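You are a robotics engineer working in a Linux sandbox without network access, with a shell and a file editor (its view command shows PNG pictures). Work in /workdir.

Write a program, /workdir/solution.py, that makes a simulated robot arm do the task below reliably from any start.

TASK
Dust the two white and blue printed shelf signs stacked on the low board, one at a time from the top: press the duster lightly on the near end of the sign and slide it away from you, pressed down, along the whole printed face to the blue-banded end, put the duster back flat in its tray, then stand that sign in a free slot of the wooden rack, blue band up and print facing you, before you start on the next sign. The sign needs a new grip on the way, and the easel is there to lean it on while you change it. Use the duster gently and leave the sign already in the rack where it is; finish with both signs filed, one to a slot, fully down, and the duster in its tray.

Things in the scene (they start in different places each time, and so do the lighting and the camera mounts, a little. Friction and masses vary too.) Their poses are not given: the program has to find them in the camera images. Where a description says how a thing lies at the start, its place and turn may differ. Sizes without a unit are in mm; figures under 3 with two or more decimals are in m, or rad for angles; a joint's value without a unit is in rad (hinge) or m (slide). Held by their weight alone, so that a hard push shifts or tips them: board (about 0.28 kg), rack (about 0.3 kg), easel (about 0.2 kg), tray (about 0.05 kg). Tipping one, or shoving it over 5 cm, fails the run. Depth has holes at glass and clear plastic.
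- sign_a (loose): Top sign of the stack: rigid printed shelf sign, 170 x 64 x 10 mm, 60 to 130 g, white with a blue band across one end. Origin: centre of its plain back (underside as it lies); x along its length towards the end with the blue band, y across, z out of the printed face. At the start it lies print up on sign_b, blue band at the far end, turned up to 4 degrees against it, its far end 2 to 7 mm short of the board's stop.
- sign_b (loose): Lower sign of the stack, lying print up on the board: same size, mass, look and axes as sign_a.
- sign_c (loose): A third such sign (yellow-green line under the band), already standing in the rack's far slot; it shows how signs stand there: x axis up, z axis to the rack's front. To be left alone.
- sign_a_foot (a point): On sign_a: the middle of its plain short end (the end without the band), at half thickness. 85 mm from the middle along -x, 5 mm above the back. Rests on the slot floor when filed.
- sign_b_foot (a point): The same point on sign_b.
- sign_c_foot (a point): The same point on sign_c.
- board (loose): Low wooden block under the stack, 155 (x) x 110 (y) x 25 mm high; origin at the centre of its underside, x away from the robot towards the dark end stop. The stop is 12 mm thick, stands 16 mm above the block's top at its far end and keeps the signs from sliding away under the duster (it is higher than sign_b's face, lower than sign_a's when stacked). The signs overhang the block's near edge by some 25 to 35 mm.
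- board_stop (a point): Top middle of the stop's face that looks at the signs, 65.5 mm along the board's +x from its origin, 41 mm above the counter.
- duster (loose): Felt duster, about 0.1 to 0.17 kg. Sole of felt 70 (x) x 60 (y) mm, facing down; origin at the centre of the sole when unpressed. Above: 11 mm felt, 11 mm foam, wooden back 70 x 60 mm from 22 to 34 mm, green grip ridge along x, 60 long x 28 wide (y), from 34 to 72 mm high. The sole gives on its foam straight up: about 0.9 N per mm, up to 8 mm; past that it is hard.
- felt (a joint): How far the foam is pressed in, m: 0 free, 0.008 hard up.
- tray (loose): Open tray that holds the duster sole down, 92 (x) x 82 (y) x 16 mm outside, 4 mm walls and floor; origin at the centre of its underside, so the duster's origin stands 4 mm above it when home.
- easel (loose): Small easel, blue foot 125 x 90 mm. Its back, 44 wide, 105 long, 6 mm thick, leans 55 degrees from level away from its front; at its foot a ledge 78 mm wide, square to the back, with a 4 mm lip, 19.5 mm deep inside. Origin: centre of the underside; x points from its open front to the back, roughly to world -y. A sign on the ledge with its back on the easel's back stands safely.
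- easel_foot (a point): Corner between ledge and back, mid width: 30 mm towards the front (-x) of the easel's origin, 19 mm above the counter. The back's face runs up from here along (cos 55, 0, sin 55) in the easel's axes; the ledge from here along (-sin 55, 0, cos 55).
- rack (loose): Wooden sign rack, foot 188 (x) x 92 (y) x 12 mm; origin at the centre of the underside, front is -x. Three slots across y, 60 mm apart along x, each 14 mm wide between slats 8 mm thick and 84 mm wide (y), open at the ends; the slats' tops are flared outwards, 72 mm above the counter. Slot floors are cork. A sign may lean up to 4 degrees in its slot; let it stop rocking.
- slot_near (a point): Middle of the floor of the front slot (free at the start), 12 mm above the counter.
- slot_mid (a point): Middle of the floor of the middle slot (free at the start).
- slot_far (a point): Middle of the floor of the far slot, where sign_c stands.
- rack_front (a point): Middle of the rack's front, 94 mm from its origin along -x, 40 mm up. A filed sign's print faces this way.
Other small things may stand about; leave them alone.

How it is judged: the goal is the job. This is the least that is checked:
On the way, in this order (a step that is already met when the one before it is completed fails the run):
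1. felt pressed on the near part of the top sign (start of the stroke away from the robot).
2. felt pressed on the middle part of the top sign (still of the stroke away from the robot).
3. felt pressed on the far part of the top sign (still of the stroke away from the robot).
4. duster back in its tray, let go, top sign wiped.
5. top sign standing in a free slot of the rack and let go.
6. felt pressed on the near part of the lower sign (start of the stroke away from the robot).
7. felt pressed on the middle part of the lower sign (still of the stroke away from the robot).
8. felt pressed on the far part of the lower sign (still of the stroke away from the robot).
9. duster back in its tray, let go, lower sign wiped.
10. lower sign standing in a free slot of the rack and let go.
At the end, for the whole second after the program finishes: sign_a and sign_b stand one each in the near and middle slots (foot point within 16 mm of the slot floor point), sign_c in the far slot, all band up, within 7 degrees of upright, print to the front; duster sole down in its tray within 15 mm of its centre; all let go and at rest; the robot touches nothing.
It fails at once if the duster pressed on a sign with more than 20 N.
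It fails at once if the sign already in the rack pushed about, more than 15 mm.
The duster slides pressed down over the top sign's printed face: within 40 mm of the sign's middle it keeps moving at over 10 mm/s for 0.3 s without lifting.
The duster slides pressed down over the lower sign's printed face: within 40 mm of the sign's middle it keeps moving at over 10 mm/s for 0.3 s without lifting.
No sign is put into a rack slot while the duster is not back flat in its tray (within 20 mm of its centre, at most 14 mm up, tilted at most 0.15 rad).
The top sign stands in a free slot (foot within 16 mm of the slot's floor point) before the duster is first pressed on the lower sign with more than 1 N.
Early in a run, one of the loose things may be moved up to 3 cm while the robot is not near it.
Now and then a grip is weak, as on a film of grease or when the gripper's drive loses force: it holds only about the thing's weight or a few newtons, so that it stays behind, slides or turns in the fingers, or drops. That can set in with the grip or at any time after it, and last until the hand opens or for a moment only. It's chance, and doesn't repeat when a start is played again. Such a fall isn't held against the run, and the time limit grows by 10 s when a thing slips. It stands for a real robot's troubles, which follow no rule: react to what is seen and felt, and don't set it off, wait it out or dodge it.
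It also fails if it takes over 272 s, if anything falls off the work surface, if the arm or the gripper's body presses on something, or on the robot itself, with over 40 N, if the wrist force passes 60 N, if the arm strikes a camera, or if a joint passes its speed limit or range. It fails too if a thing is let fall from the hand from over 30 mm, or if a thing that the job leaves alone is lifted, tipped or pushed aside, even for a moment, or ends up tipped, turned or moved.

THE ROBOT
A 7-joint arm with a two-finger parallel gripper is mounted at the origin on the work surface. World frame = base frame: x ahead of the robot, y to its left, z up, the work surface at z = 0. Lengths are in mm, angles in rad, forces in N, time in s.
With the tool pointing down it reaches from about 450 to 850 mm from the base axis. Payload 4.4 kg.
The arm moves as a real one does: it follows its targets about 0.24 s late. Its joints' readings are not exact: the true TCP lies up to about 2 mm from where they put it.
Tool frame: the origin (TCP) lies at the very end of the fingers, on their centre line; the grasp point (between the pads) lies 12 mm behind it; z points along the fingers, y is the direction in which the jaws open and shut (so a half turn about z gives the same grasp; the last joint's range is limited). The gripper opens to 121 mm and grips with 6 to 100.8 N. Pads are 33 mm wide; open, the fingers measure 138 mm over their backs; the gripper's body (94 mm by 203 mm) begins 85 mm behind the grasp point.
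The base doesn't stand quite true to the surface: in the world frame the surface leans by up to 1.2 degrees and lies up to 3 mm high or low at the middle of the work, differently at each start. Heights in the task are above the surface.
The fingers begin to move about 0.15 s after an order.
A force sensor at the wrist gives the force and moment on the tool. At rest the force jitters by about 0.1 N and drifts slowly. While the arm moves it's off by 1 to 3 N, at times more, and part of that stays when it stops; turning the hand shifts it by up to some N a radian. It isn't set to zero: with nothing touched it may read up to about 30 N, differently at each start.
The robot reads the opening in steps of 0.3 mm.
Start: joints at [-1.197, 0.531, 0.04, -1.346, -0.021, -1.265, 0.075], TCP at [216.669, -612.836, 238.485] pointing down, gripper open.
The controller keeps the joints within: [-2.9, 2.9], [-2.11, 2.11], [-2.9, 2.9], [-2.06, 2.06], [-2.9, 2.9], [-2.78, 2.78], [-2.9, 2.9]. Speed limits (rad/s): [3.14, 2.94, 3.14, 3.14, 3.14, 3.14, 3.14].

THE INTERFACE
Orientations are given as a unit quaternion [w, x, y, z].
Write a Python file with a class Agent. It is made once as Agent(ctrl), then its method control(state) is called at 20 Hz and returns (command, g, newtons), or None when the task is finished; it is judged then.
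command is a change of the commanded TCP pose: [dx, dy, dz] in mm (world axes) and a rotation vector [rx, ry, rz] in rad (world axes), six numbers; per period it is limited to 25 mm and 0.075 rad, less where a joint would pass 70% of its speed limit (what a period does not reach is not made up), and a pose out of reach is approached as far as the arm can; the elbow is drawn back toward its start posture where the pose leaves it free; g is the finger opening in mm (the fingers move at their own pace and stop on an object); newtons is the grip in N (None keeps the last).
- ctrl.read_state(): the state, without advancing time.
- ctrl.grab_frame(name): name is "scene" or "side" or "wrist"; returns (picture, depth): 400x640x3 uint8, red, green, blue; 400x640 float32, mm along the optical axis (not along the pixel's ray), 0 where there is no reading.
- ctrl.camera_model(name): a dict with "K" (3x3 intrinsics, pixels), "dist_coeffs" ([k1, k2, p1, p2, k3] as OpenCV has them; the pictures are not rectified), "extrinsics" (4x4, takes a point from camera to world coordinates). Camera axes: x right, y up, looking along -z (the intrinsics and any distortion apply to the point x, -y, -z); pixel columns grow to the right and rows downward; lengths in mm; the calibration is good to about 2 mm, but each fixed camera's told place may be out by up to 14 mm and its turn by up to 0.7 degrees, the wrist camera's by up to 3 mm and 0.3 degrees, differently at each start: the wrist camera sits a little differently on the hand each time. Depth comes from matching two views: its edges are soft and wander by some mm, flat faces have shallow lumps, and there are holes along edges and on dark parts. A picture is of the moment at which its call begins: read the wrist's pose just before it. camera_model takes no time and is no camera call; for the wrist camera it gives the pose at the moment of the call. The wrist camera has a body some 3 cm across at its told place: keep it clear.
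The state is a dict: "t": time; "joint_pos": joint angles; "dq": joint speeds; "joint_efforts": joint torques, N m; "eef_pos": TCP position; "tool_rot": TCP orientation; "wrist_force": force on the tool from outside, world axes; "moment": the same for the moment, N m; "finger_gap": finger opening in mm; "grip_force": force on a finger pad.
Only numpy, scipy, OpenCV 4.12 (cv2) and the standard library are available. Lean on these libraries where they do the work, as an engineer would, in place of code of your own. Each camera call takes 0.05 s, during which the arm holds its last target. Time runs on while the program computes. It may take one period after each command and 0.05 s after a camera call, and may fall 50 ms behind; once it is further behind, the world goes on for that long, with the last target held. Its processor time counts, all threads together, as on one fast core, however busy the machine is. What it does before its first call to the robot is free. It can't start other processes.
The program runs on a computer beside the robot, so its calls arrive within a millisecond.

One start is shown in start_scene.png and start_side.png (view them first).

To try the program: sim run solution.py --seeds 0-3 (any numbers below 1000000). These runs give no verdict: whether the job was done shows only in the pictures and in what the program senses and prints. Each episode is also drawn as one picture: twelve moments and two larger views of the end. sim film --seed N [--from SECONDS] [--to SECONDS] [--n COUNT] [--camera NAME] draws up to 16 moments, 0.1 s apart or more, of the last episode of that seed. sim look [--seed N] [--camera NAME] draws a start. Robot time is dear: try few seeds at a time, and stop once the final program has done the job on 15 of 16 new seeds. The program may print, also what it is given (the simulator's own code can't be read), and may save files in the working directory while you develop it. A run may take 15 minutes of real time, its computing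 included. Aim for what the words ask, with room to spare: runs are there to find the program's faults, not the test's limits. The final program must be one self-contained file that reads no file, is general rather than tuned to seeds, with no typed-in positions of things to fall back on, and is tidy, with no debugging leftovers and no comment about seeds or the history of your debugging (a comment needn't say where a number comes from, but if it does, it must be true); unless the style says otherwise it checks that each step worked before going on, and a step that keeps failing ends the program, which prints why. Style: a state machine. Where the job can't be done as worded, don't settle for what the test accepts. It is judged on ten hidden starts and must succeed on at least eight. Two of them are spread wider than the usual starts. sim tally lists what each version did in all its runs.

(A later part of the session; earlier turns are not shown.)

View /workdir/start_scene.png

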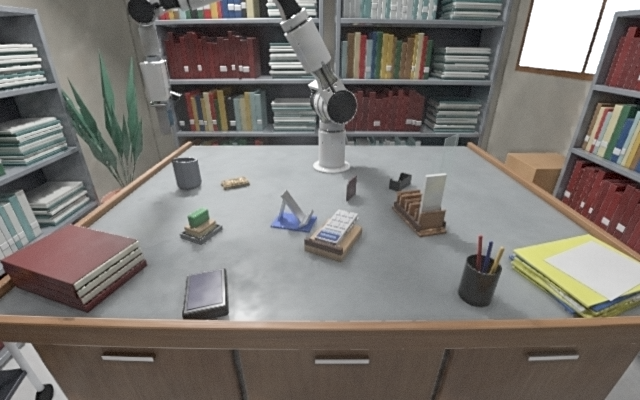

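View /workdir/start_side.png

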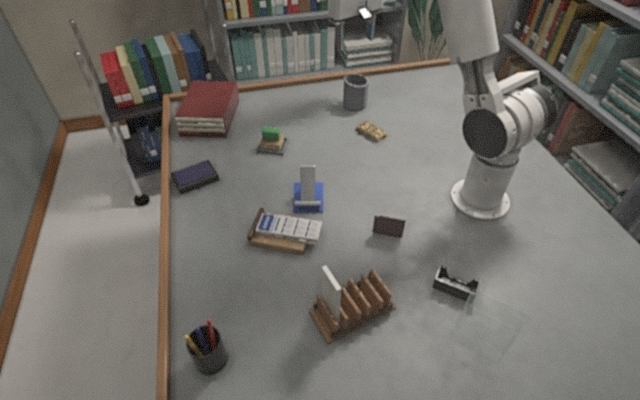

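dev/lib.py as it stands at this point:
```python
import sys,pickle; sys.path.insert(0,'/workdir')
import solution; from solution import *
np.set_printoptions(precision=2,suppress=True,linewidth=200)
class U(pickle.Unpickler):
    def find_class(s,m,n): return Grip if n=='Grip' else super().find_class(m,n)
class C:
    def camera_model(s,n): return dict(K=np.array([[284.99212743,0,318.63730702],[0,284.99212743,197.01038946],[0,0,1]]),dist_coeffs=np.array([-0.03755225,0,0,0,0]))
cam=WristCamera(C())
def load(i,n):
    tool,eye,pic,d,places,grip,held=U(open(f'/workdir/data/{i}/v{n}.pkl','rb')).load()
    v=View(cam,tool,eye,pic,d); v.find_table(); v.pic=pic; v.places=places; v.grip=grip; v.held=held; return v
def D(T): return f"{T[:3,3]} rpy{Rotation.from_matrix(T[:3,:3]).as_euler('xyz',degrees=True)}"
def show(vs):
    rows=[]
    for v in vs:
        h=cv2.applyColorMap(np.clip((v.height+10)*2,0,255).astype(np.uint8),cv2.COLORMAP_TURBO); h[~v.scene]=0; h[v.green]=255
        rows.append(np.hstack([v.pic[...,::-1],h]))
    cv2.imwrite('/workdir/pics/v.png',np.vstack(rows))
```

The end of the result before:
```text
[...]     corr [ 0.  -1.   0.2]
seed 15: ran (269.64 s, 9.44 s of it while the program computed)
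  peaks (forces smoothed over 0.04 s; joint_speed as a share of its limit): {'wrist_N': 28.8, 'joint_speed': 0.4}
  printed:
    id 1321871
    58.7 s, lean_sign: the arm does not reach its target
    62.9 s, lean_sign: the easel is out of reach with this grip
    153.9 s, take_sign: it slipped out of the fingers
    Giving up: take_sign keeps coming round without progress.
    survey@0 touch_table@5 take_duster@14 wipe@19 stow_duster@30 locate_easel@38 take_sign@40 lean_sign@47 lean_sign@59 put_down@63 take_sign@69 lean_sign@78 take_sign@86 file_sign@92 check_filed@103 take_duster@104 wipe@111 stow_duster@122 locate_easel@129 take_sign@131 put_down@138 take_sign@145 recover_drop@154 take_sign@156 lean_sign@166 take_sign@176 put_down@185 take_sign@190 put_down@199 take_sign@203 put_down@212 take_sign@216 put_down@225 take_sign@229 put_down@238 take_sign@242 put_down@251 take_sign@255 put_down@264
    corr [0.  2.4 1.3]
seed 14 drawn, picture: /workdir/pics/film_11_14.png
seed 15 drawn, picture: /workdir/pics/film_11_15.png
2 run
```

```bash
cd /workdir; grep -E 'plan|hold' data/1344984/log | cut -c1-200; echo; sed -n '14,125p' data/1321871/log | cut -c1-220; grep -E '^(5[0-9]|6[0-2])\.[05]' data/1321871/st | awk 'NR%2'; echo;  grep -E 'board|plan' data/1328319/log
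```

```bash
cd /workdir; sim film --seed 15 --from 150 --to 186 --n 16 --camera side
```

```text
14.6 plan ('[ 0. -0. 37.] rpy[180.   0.  90.]', array([-0.4,  0.7,  0. , -1.6,  0. , -0.8,  1.5]))
21.3 v7 hold [-0.  -3.  -0.3] rpy[-2.9  0.   0. ] 59.899
23.8 v8 hold [-0.  -2.7 -0.4] rpy[-2.3  0.   0. ] 59.899
31.3 v9 hold [-0.  -2.4 -0.5] rpy[-2.3  0.   0. ] 59.899
33.2 v10 hold [-0.  -2.2 -0.5] rpy[-2.2  0.   0. ] 59.899
34.4 v11 hold [-0.  -3.6 -0.4] rpy[-3.3  0.  -0. ] 59.899
42.6 plan ('[-11.5   0.   16.1] rpy[180.  60.   0.]', array([-0.1,  1.2,  0. , -0.9,  0.4, -2. ,  0.4]))
50.2 v15 hold [2.7 0.  2.2] rpy[-0.   1.5 -0. ] 62.90899999999999
52.2 v16 hold [2.9 0.  1.4] rpy[-0.   0.5 -0. ] 62.90899999999999
58.9 plan ('[47.  0.  5.] rpy[-90.   0.  90.]', array([-0.6,  0.6,  0. , -1.6,  0.5, -1.4, -0.9]))
65.3 v18 hold [-1.2  1.9  0. ] rpy[ 0.   0.  -0.4] 9.933
66.5 v19 hold [-1.2  2.1  0. ] rpy[ 0.   0.  -0.5] 9.933
76.7 plan ('[ 0. -0. 37.] rpy[180.   0.  90.]', array([-0.4,  0.7,  0. , -1.6,  0. , -0.9,  1.5]))
83.3 v22 hold [-0.  -3.4 -0.4] rpy[-3.2  0.   0. ] 59.899
85.9 v23 hold [-0.  -3.  -0.5] rpy[-2.8  0.   0. ] 59.899
93.3 v24 hold [-0.  -1.1 -0.6] rpy[-1.4  0.   0. ] 59.899
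95.2 v25 hold [-0.  -3.2 -0.5] rpy[-2.9  0.   0. ] 59.899
96.5 v26 hold [-0.  -2.1 -0.5] rpy[-2.1  0.   0. ] 59.899
104.7 plan ('[-11.5   0.   16.1] rpy[180.  60.   0.]', array([-0.1,  1.2,  0. , -0.9,  0.4, -2. ,  0.4]))
112.1 v30 hold [2.4 0.  1.2] rpy[-0.  0. -0.] 62.90899999999999
114.2 v31 hold [2.3 0.  1.3] rpy[-0.   0.1 -0. ] 62.90899999999999
120.9 plan ('[47.  0.  5.] rpy[-90.   0.  90.]', array([-0.6,  0.6,  0. , -1.6,  0.5, -1.4, -0.9]))
127.2 v33 hold [-1.7  2.   0. ] rpy[ 0.   0.  -0.5] 9.933
128.5 v34 hold [-1.6  1.3  0. ] rpy[ 0.   0.  -0.2] 9.933

22.5 v8 hold [-0.4  0.   0.7] rpy[-0.   0.7 -0. ] 27.993000000000002
30.1 v9 hold [ 0.1 -0.   0.6] rpy[-0.   0.4 -0. ] 27.993000000000002
30.1 == stow_duster
32.4 v10 hold [ 0.1 -0.   0.6] rpy[-0.   0.5 -0. ] 27.993000000000002
32.4 v10 tray [ 475.  -453.6   -7.8] rpy[  1.1   0.4 -19. ] moved [ 2.1 -4.3  1.4]
33.6 v11 hold [ 0.2 -0.   0.5] rpy[-0.   0.4 -0. ] 27.993000000000002
35.6 probe 3.1 of 6
37.7 v12 duster [ 475.  -453.5   -4.7] rpy[  1.    0.7 -19.5]
37.7 == locate_easel
39.6 v13 easel [ 431.3 -127.1   -2.8] rpy[ -0.2   1.2 -97. ] moved [-1.7  4.8 -1.9]
39.6 == take_sign
41.0 v14 signs [('[537.4  21.3  34.8] rpy[1.1 0.  7.9]', True)]
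41.0 plan ('[-26.8   0.   16.9] rpy[180.  66.   0.]', array([ 0.1,  1.3,  0. , -0.8, -0. , -2.2, -0. ]))
45.9 probe None of 2.5
47.1 == lean_sign
48.7 v15 hold [4.7 0.  7.5] rpy[-0.   5.4 -0. ] 63.21
48.7 v15 easel [ 431.  -128.    -3.3] rpy[ -0.3   1.  -98. ] moved [ 1.  -0.2 -0.5]
51.7 v16 hold [4.5 0.  4.8] rpy[-0.   3.3 -0. ] 63.21
58.7 == lean_sign
61.6 v17 hold [4.4 0.  7.1] rpy[-0.   5.1 -0. ] 63.21
61.6 v17 easel [ 428.6 -116.9   -2.4] rpy[  0.1   1.2 -99.4] moved [-10.6  -3.9   0.7]
62.9 v18 hold [4.3 0.  6.9] rpy[-0.   4.8 -0. ] 63.21
62.9 == put_down
65.0 v19 hold [ 31.2   0.  -39.6] rpy[-0.  12.2 -0. ] 63.21
67.9 probe None of 7
69.0 == take_sign
71.6 v20 signs [('[ 589.3 -124.1   -2.2] rpy[  -0.5    1.  -103.6]', True)]
71.6 plan ('[33.5  0.  16.1] rpy[180.  60.   0.]', array([-0.7,  1.1,  0. , -1.3,  0.9, -1.5,  0.6]))
77.0 probe None of 2.5
78.2 == lean_sign
80.2 v21 hold [2.8 0.  3.7] rpy[-0.   2.4 -0. ] 62.90899999999999
80.2 v21 easel [ 428.2 -117.7   -2.8] rpy[  0.1   1.1 -99. ] moved [ 0.8 -0.2 -0.3]
81.6 v22 hold [2.4 0.  3. ] rpy[-0.   1.7 -0. ] 62.90899999999999
84.1 probe 1.3 of 7
85.6 == take_sign
87.8 v23 signs [('[ 423.5 -137.2   86.8] rpy[ -1.4 -53.7 -98.2]', True), ('[538.4  20.7  24.7] rpy[ 1.2 -0.1  5.2]', True)]
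87.8 plan ('[47.  0.  5.] rpy[-90.   0.  90.]', array([-0.7,  0.6,  0. , -1.8,  0.6, -1.2, -0.9]))
92.1 == file_sign
95.0 v24 hold [-0.2  2.7  0. ] rpy[ 0.   0.  -0.6] 9.933
95.0 v24 rack [403.9 384.7   4.5] rpy[ 0.5 -0.1 18.2] moved [-1.3  3.3 -5.8]
96.5 v25 hold [-0.2  3.4  0. ] rpy[ 0.   0.  -0.9] 9.933
101.5 probe 2.9 of 8
102.8 == check_filed
103.6 v26 rack [404.  384.6   4.9] rpy[ 0.6 -0.1 18. ] moved [ 0.  -0.1  0.4]
103.6 == take_duster
107.4 v27 duster [ 475.6 -454.1   -4.6] rpy[  1.    0.4 -17.6]
107.4 plan ('[ 0. -0. 37.] rpy[180.   0.   0.]', array([-0.7,  0.8,  0. , -1.5,  0. , -0.9, -0.4]))
110.8 == wipe
113.3 v28 hold [-0.4  0.   1. ] rpy[-0.   0.3 -0. ] 27.993000000000002
113.3 v28 board [561.   24.8  -0.6] rpy[1.1 0.1 5.4] moved [0.1 0.1 0. ]
113.3 v28 signs [('[540.5  20.1  24.6] rpy[1.1 0.1 5.4]', True)]
114.5 v29 hold [-0.5  0.   1. ] rpy[-0.   0.4 -0. ] 27.993000000000002
121.7 v30 hold [-0.5  0.   0.9] rpy[-0.   0.3 -0. ] 27.993000000000002
121.7 == stow_duster
124.0 v31 hold [-0.3 -0.   0.9] rpy[-0.   0.2 -0. ] 27.993000000000002
124.0 v31 tray [ 475.2 -453.6   -7.8] rpy[  1.1   0.4 -20.7] moved [0.2 0.  0. ]
125.2 v32 hold [-0.6  0.   0.9] rpy[-0.   0.4 -0. ] 27.993000000000002
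127.1 probe 3.0 of 6
129.2 v33 duster [ 475.2 -453.    -4.8] rpy[  0.9   0.7 -21.2]
129.2 == locate_easel
131.1 v34 easel [ 427.4 -117.    -2.6] rpy[  -0.3    1.1 -100. ] moved [-0.5 -0.8  0.1]
131.1 == take_sign
132.4 v35 signs [('[540.1  20.   24.7] rpy[1.1 0.  5.7]', True)]
132.4 plan None
132.4 plan ('[-3.3  0.   4.7] rpy[180.  10.   0.]', array([ 0.1,  0.7,  0. , -1.7,  0. , -0.9, -0. ]))
136.6 probe None of 2.5
137.8 == put_down
140.8 v36 hold [1.2 0.  0.7] rpy[ 0.  -0.2  0. ] 63.510999999999996
143.8 probe 5.7 of 7
144.9 == take_sign
147.2 v37 signs [('[ 559.3 -159.2   -3. ] rpy[  -0.6    1.  -106. ]', True)]
147.2 plan ('[ 3.2  0.  16.9] rpy[180.  66.   0.]', array([-0.8,  1.1,  0. , -1.4,  0.9, -1.5,  0.6]))
152.6 probe None of 2.5
153.9 == recover_drop
156.0 == take_sign
158.7 v38 signs [('[ 554.6 -157.5   -3. ] rpy[  -0.5    0.9 -106.8]', True)]
158.7 plan ('[ 3.2  0.  16.9] rpy[180.  66.   0.]', array([-0.8,  1.1,  0. , -1.4,  0.9, -1.5,  0.5]))
164.3 probe None of 2.5
165.6 == lean_sign
167.5 v39 hold [3.1 0.  8. ] rpy[-0.  6. -0.] 63.21
167.5 v39 easel [ 428.1 -118.1   -2.7] rpy[   0.1    1.1 -100.2] moved [ 0.9  0.8 -0. ]
169.0 v40 hold [ -96.4   -0.  -101.7] rpy[  0. -44.  -0.] 63.21
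174.3 probe None of 7
175.8 == take_sign
178.2 v41 signs [('[ 378.4 -276.8   -6.1] rpy[  -0.6    1.  -103. ]', True)]
178.2 plan None
178.2 plan ('[-3.3  0.   4.7] rpy[180.  10.   0.]', array([-0.7,  0.6,  0. , -2. ,  0.3, -0.7,  0.9]))
183.6 probe None of 2.5
184.9 == put_down
185.8 v42 hold [1.2 0.  1.2] rpy[ 0.  -0.1  0. ] 63.510999999999996
188.7 probe 5.3 of 7
189.9 == take_sign
192.2 v43 signs [('[ 379.5 -318.5   -5.8] rpy[  -0.8    0.9 -130.2]', True)]
192.2 plan None
192.2 plan ('[0.  0.  1.8] rpy[180.   0.   0.]', array([-0.6,  0.6,  0. , -2. ,  0. , -0.6,  1.6]))
197.5 probe None of 2.5
198.8 == put_down
199.0 v44 hold [-0.2  0.   0.3] rpy[-0. -0.  0.] 63.510999999999996
201.8 probe 5.4 of 7
203.0 == take_sign
205.2 v45 signs [('[ 379.3 -319.5   -5.8] rpy[  -0.9    0.9 -129.8]', True)]
205.2 plan None
205.2 plan ('[0.  0.  1.8] rpy[180.   0.   0.]', array([-0.6,  0.6,  0. , -2. ,  0. , -0.6,  1.6]))
210.5 probe None of 2.5
211.7 == put_down
211.9 v46 hold [0.5 0.  0.3] rpy[-0.  -0.1  0. ] 63.510999999999996
214.8 probe 5.4 of 7
215.9 == take_sign
218.2 v47 signs [('[ 379.1 -319.    -5.8] rpy[  -0.9    0.9 -130.1]', True)]
218.2 plan None
218.2 plan ('[0.  0.  1.8] rpy[180.   0.   0.]', array([-0.6,  0.6,  0. , -2. ,  0. , -0.6,  1.6]))
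223.7 probe None of 2.5
50.01 383.77 -25.79 135.52 395.81 -43.54 130.66 -1.74 -0.61 2.88 63.21 44.99 0.04 0.37 -0.12 -1.95 0.14 -1.06 0.08 lean_sign
50.51 404.18 -59.31 127.03 415.65 -81.18 121.80 -1.61 -1.85 2.00 63.21 44.99 0.06 0.40 -0.25 -1.93 0.21 -0.98 0.47 lean_sign
51.01 421.56 -95.24 118.71 428.70 -113.39 114.81 -0.99 -1.15 0.97 63.21 44.99 0.06 0.44 -0.37 -1.92 0.32 -0.91 0.83 lean_sign
51.51 430.65 -119.68 113.67 432.20 -123.65 112.68 -1.67 -0.87 3.02 63.21 45.00 0.05 0.47 -0.45 -1.91 0.40 -0.88 1.03 lean_sign
52.01 433.03 -125.72 109.65 431.39 -128.52 89.99 -1.28 -1.41 3.38 63.21 45.00 0.03 0.48 -0.45 -1.91 0.42 -0.87 1.05 lean_sign
52.51 431.28 -129.51 84.21 431.83 -124.89 76.36 -1.64 -0.80 3.10 63.21 45.00 -0.04 0.52 -0.41 -1.92 0.47 -0.84 0.97 lean_sign
53.01 432.29 -123.04 72.47 432.35 -120.94 70.51 -2.00 -2.67 8.53 63.21 45.00 -0.03 0.54 -0.40 -1.94 0.49 -0.81 0.97 lean_sign
53.51 432.81 -122.68 71.53 432.35 -120.94 70.51 -2.68 -3.55 11.57 63.21 45.00 -0.03 0.54 -0.40 -1.94 0.49 -0.80 0.97 lean_sign
54.01 432.81 -122.69 71.51 432.35 -120.94 70.51 -2.70 -3.53 11.68 63.21 45.00 -0.03 0.54 -0.40 -1.94 0.49 -0.80 0.97 lean_sign
54.51 432.81 -122.69 71.51 432.35 -120.94 70.51 -2.66 -3.53 11.74 63.21 45.00 -0.03 0.54 -0.40 -1.94 0.49 -0.80 0.97 lean_sign
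55.01 432.99 -122.33 71.29 432.35 -120.94 70.51 -3.13 -4.99 18.22 63.21 45.00 -0.03 0.54 -0.40 -1.94 0.49 -0.80 0.97 lean_sign
55.51 433.01 -122.27 71.26 432.35 -120.94 70.51 -3.28 -5.69 20.66 63.21 45.00 -0.03 0.54 -0.40 -1.94 0.49 -0.80 0.97 lean_sign
56.01 433.02 -122.27 71.27 432.35 -120.94 70.51 -3.35 -5.70 20.77 63.21 45.01 -0.03 0.54 -0.40 -1.94 0.49 -0.80 0.97 lean_sign
56.51 433.01 -122.28 71.27 432.35 -120.94 70.51 -3.22 -5.83 20.68 63.21 45.01 -0.03 0.54 -0.40 -1.94 0.49 -0.80 0.97 lean_sign
57.01 433.01 -122.26 71.21 432.35 -120.94 70.51 -3.53 -7.63 27.21 63.21 45.01 -0.03 0.54 -0.40 -1.94 0.49 -0.80 0.97 lean_sign
57.51 433.01 -122.25 71.20 432.35 -120.94 70.51 -3.37 -7.67 27.80 63.21 45.01 -0.03 0.54 -0.40 -1.94 0.49 -0.80 0.97 lean_sign
58.01 433.00 -122.26 71.20 432.35 -120.94 70.51 -3.38 -7.64 27.73 63.21 45.01 -0.03 0.54 -0.40 -1.94 0.49 -0.80 0.97 lean_sign
58.51 433.00 -122.25 71.20 432.35 -120.94 70.51 -3.52 -7.73 27.84 63.21 45.01 -0.03 0.54 -0.40 -1.94 0.49 -0.80 0.97 lean_sign
59.01 424.13 -111.12 74.35 386.92 -86.14 110.95 -2.27 -3.23 1.70 63.21 45.00 -0.00 0.54 -0.41 -1.94 0.47 -0.84 1.01 lean_sign
59.51 347.20 -55.01 138.25 328.27 -50.77 160.37 -2.36 -0.39 4.59 63.21 45.00 0.18 0.52 -0.46 -1.85 0.29 -1.22 1.28 lean_sign
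60.01 327.28 -46.65 157.52 328.27 -50.77 160.37 -1.39 -1.66 2.65 63.21 45.00 0.19 0.51 -0.44 -1.83 0.24 -1.31 1.35 lean_sign
60.51 326.28 -46.62 158.41 328.27 -50.77 160.37 -1.16 -1.32 2.33 63.21 45.00 0.17 0.50 -0.41 -1.84 0.23 -1.31 1.37 lean_sign
61.01 326.50 -46.70 158.22 328.27 -50.77 160.37 -1.21 -1.36 2.36 63.21 45.00 0.16 0.49 -0.38 -1.84 0.22 -1.31 1.38 lean_sign
61.51 326.89 -48.30 158.96 328.27 -50.77 160.37 -1.30 -1.42 2.68 63.21 45.00 0.14 0.48 -0.36 -1.85 0.20 -1.31 1.39 lean_sign
62.01 330.64 -51.76 159.36 358.53 -66.52 146.91 -2.00 -0.05 2.53 63.21 45.00 0.13 0.48 -0.35 -1.85 0.20 -1.30 1.40 lean_sign
62.51 402.35 -91.89 125.84 429.07 -112.44 114.20 -2.12 -1.55 3.37 63.21 44.99 0.03 0.43 -0.34 -1.92 0.28 -0.98 1.25 lean_sign

15.3 plan ('[-3.4 -0.  41.3] rpy[180.  15.   0.]', array([-0.2,  0.6,  0. , -1.9,  0. , -0.9,  0. ]))
20.2 v7 board [586.7 -71.3   3.1] rpy[-0.6 -0.3 12.5] moved [ 0.7 -4.7 -3. ]
39.0 plan ('[-11.1   0.   10. ] rpy[180.  30.   0.]', array([-0. ,  0.9,  0. , -1.3, -0.1, -1.4, -0.2]))
55.6 plan ('[47.  0.  5.] rpy[-90.   0.  90.]', array([-1. ,  0.8,  0. , -1.3,  0.5, -1.5, -0.8]))
76.2 plan ('[-3.4 -0.  41.3] rpy[180.  15.   0.]', array([-0.2,  0.6,  0. , -1.9,  0. , -0.9,  0.1]))
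80.8 v22 board FAILED
81.1 v23 board FAILED
88.0 plan ('[-3.4 -0.  41.3] rpy[180.  15.   0.]', array([-0.2,  0.6,  0. , -1.9,  0. , -0.9,  0. ]))
92.8 v28 board FAILED
93.0 v29 board FAILED
100.1 plan ('[-3.4 -0.  41.3] rpy[180.  15.   0.]', array([-0.2,  0.6,  0. , -1.9,  0. , -0.9,  0. ]))
104.9 v34 board FAILED
```

```text
picture: /workdir/pics/part_0_15.png
```

View /workdir/pics/part_0_15.png

```bash
cd /workdir; grep -E '^(15[2-4]|16[5-9])\.' data/1321871/st | awk 'NR%3==0{print $1,$4,$10,$11,$12}' | paste - - - -; cd dev; python3 - <<'E'
from lib import *
vs=[load(1321871,15),load(1321871,19),load(1321871,39),load(1321871,40),load(1328319,22),load(1344984,11)]
show(vs)
im=np.full((500,1280,3),255,np.uint8)
for i,v in enumerate(vs[:2]+vs[3:4]+vs[5:]):
    q=apply(inv(v.tool),v.points[v.solid]); q=q[(abs(q[:,1])<8)&(norm(q,axis=1)<130)]
    for x,y,z in q: cv2.circle(im,(int(120+320*i+2.5*x),int(280+2.5*z)),0,(0,0,0))
    for x,y,z in apply(inv(v.grip.tool),corners(v.grip.box)): cv2.circle(im,(int(120+320*i+2.5*x),int(280+2.5*z)),2,(0,0,255))
cv2.imwrite('../pics/v.png',np.vstack([cv2.imread('../pics/v.png'),im]))
E
```

View /workdir/pics/v.png

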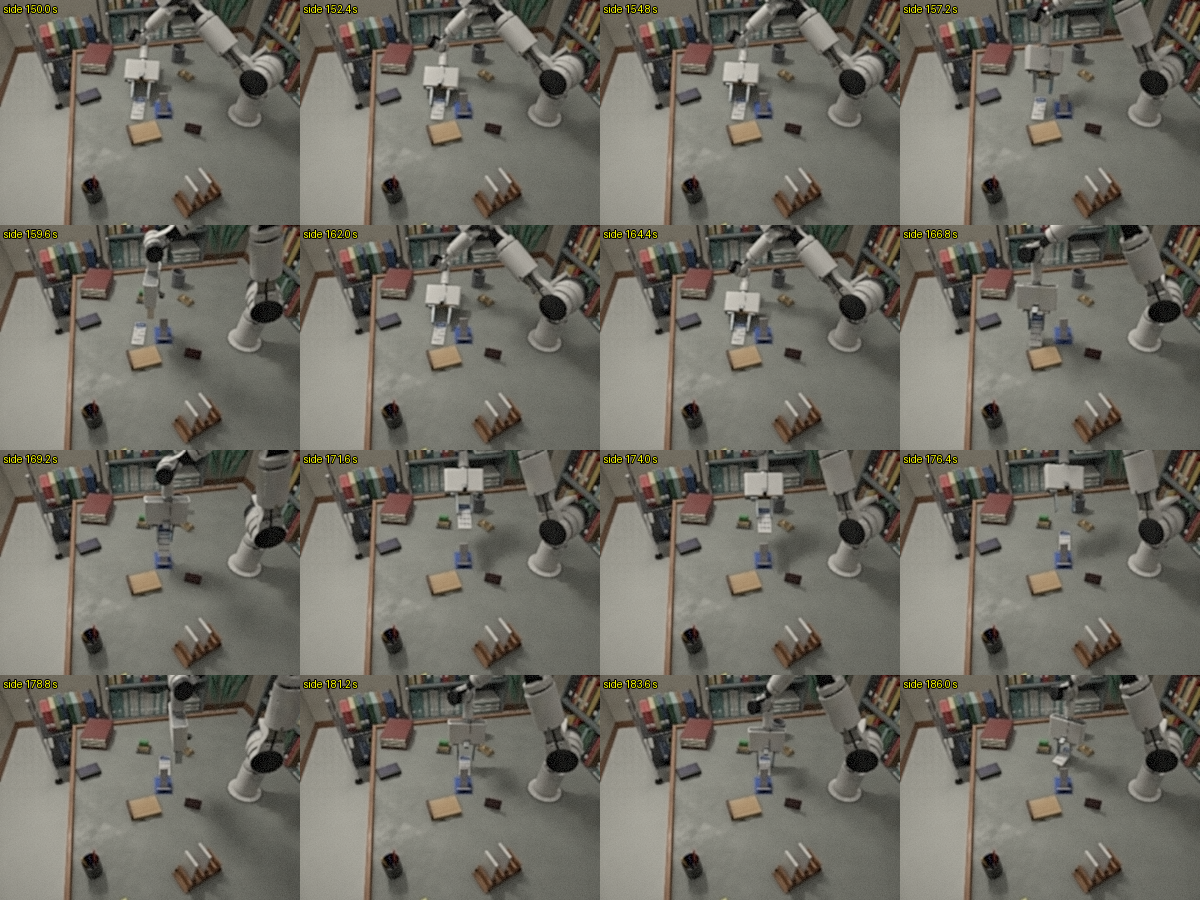

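```text
152.14 15.52 3.35 80.07 0.00	152.29 14.88 3.36 80.07 0.00	152.44 14.26 3.31 80.07 0.00	152.59 13.98 3.48 80.07 0.00
152.74 13.92 3.45 80.07 0.00	152.89 13.89 3.45 69.83 0.00	153.04 13.87 3.53 63.21 45.00	153.19 13.87 3.47 63.81 5.91
153.34 13.87 3.52 64.11 1.70	153.49 13.87 3.62 64.11 1.70	153.64 13.92 3.55 64.11 1.69	153.79 16.58 1.87 63.81 1.69
153.94 27.13 3.97 37.93 0.00	154.09 38.50 3.92 11.44 0.00	154.24 42.33 3.73 34.01 0.00	154.39 43.19 3.23 58.39 0.00
154.54 43.78 3.06 79.46 0.00	154.69 44.13 3.14 81.87 0.00	154.84 44.26 3.23 81.87 0.00	154.99 44.21 3.33 81.87 0.00
165.10 14.09 1.78 63.21 44.99	165.25 19.11 1.96 63.21 44.99	165.40 31.67 3.10 63.21 44.99	165.55 45.35 2.23 63.21 44.99
165.70 54.17 2.98 63.21 44.99	165.85 58.02 1.39 63.21 44.99	166.00 59.66 1.94 63.21 44.99	166.15 62.33 0.97 63.21 44.99
166.30 65.26 1.73 63.21 44.99	166.45 68.56 1.91 63.21 44.99	166.60 72.29 0.71 63.21 44.99	166.75 76.47 3.10 63.21 44.99
166.90 80.90 2.42 63.21 44.99	167.05 84.54 1.91 63.21 44.99	167.20 88.50 3.02 63.21 44.99	167.35 91.33 2.68 63.21 44.99
167.50 92.43 2.47 63.21 44.99	167.97 92.37 2.90 63.21 44.99	168.12 94.14 1.46 63.21 44.99	168.28 102.37 2.66 63.21 44.99
168.43 114.59 1.56 63.21 44.99	168.57 127.15 3.07 63.21 44.99	168.72 136.22 2.63 63.21 44.99	168.88 139.56 2.49 63.21 44.99
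169.03 139.50 2.14 63.21 44.99	169.22 139.63 2.36 63.21 44.99	169.38 140.29 1.78 63.21 44.99	169.53 143.20 2.29 63.21 44.99
169.68 147.83 2.46 63.21 44.99	169.82 153.48 1.40 63.21 44.99	169.97 160.43 2.46 63.21 44.99
```

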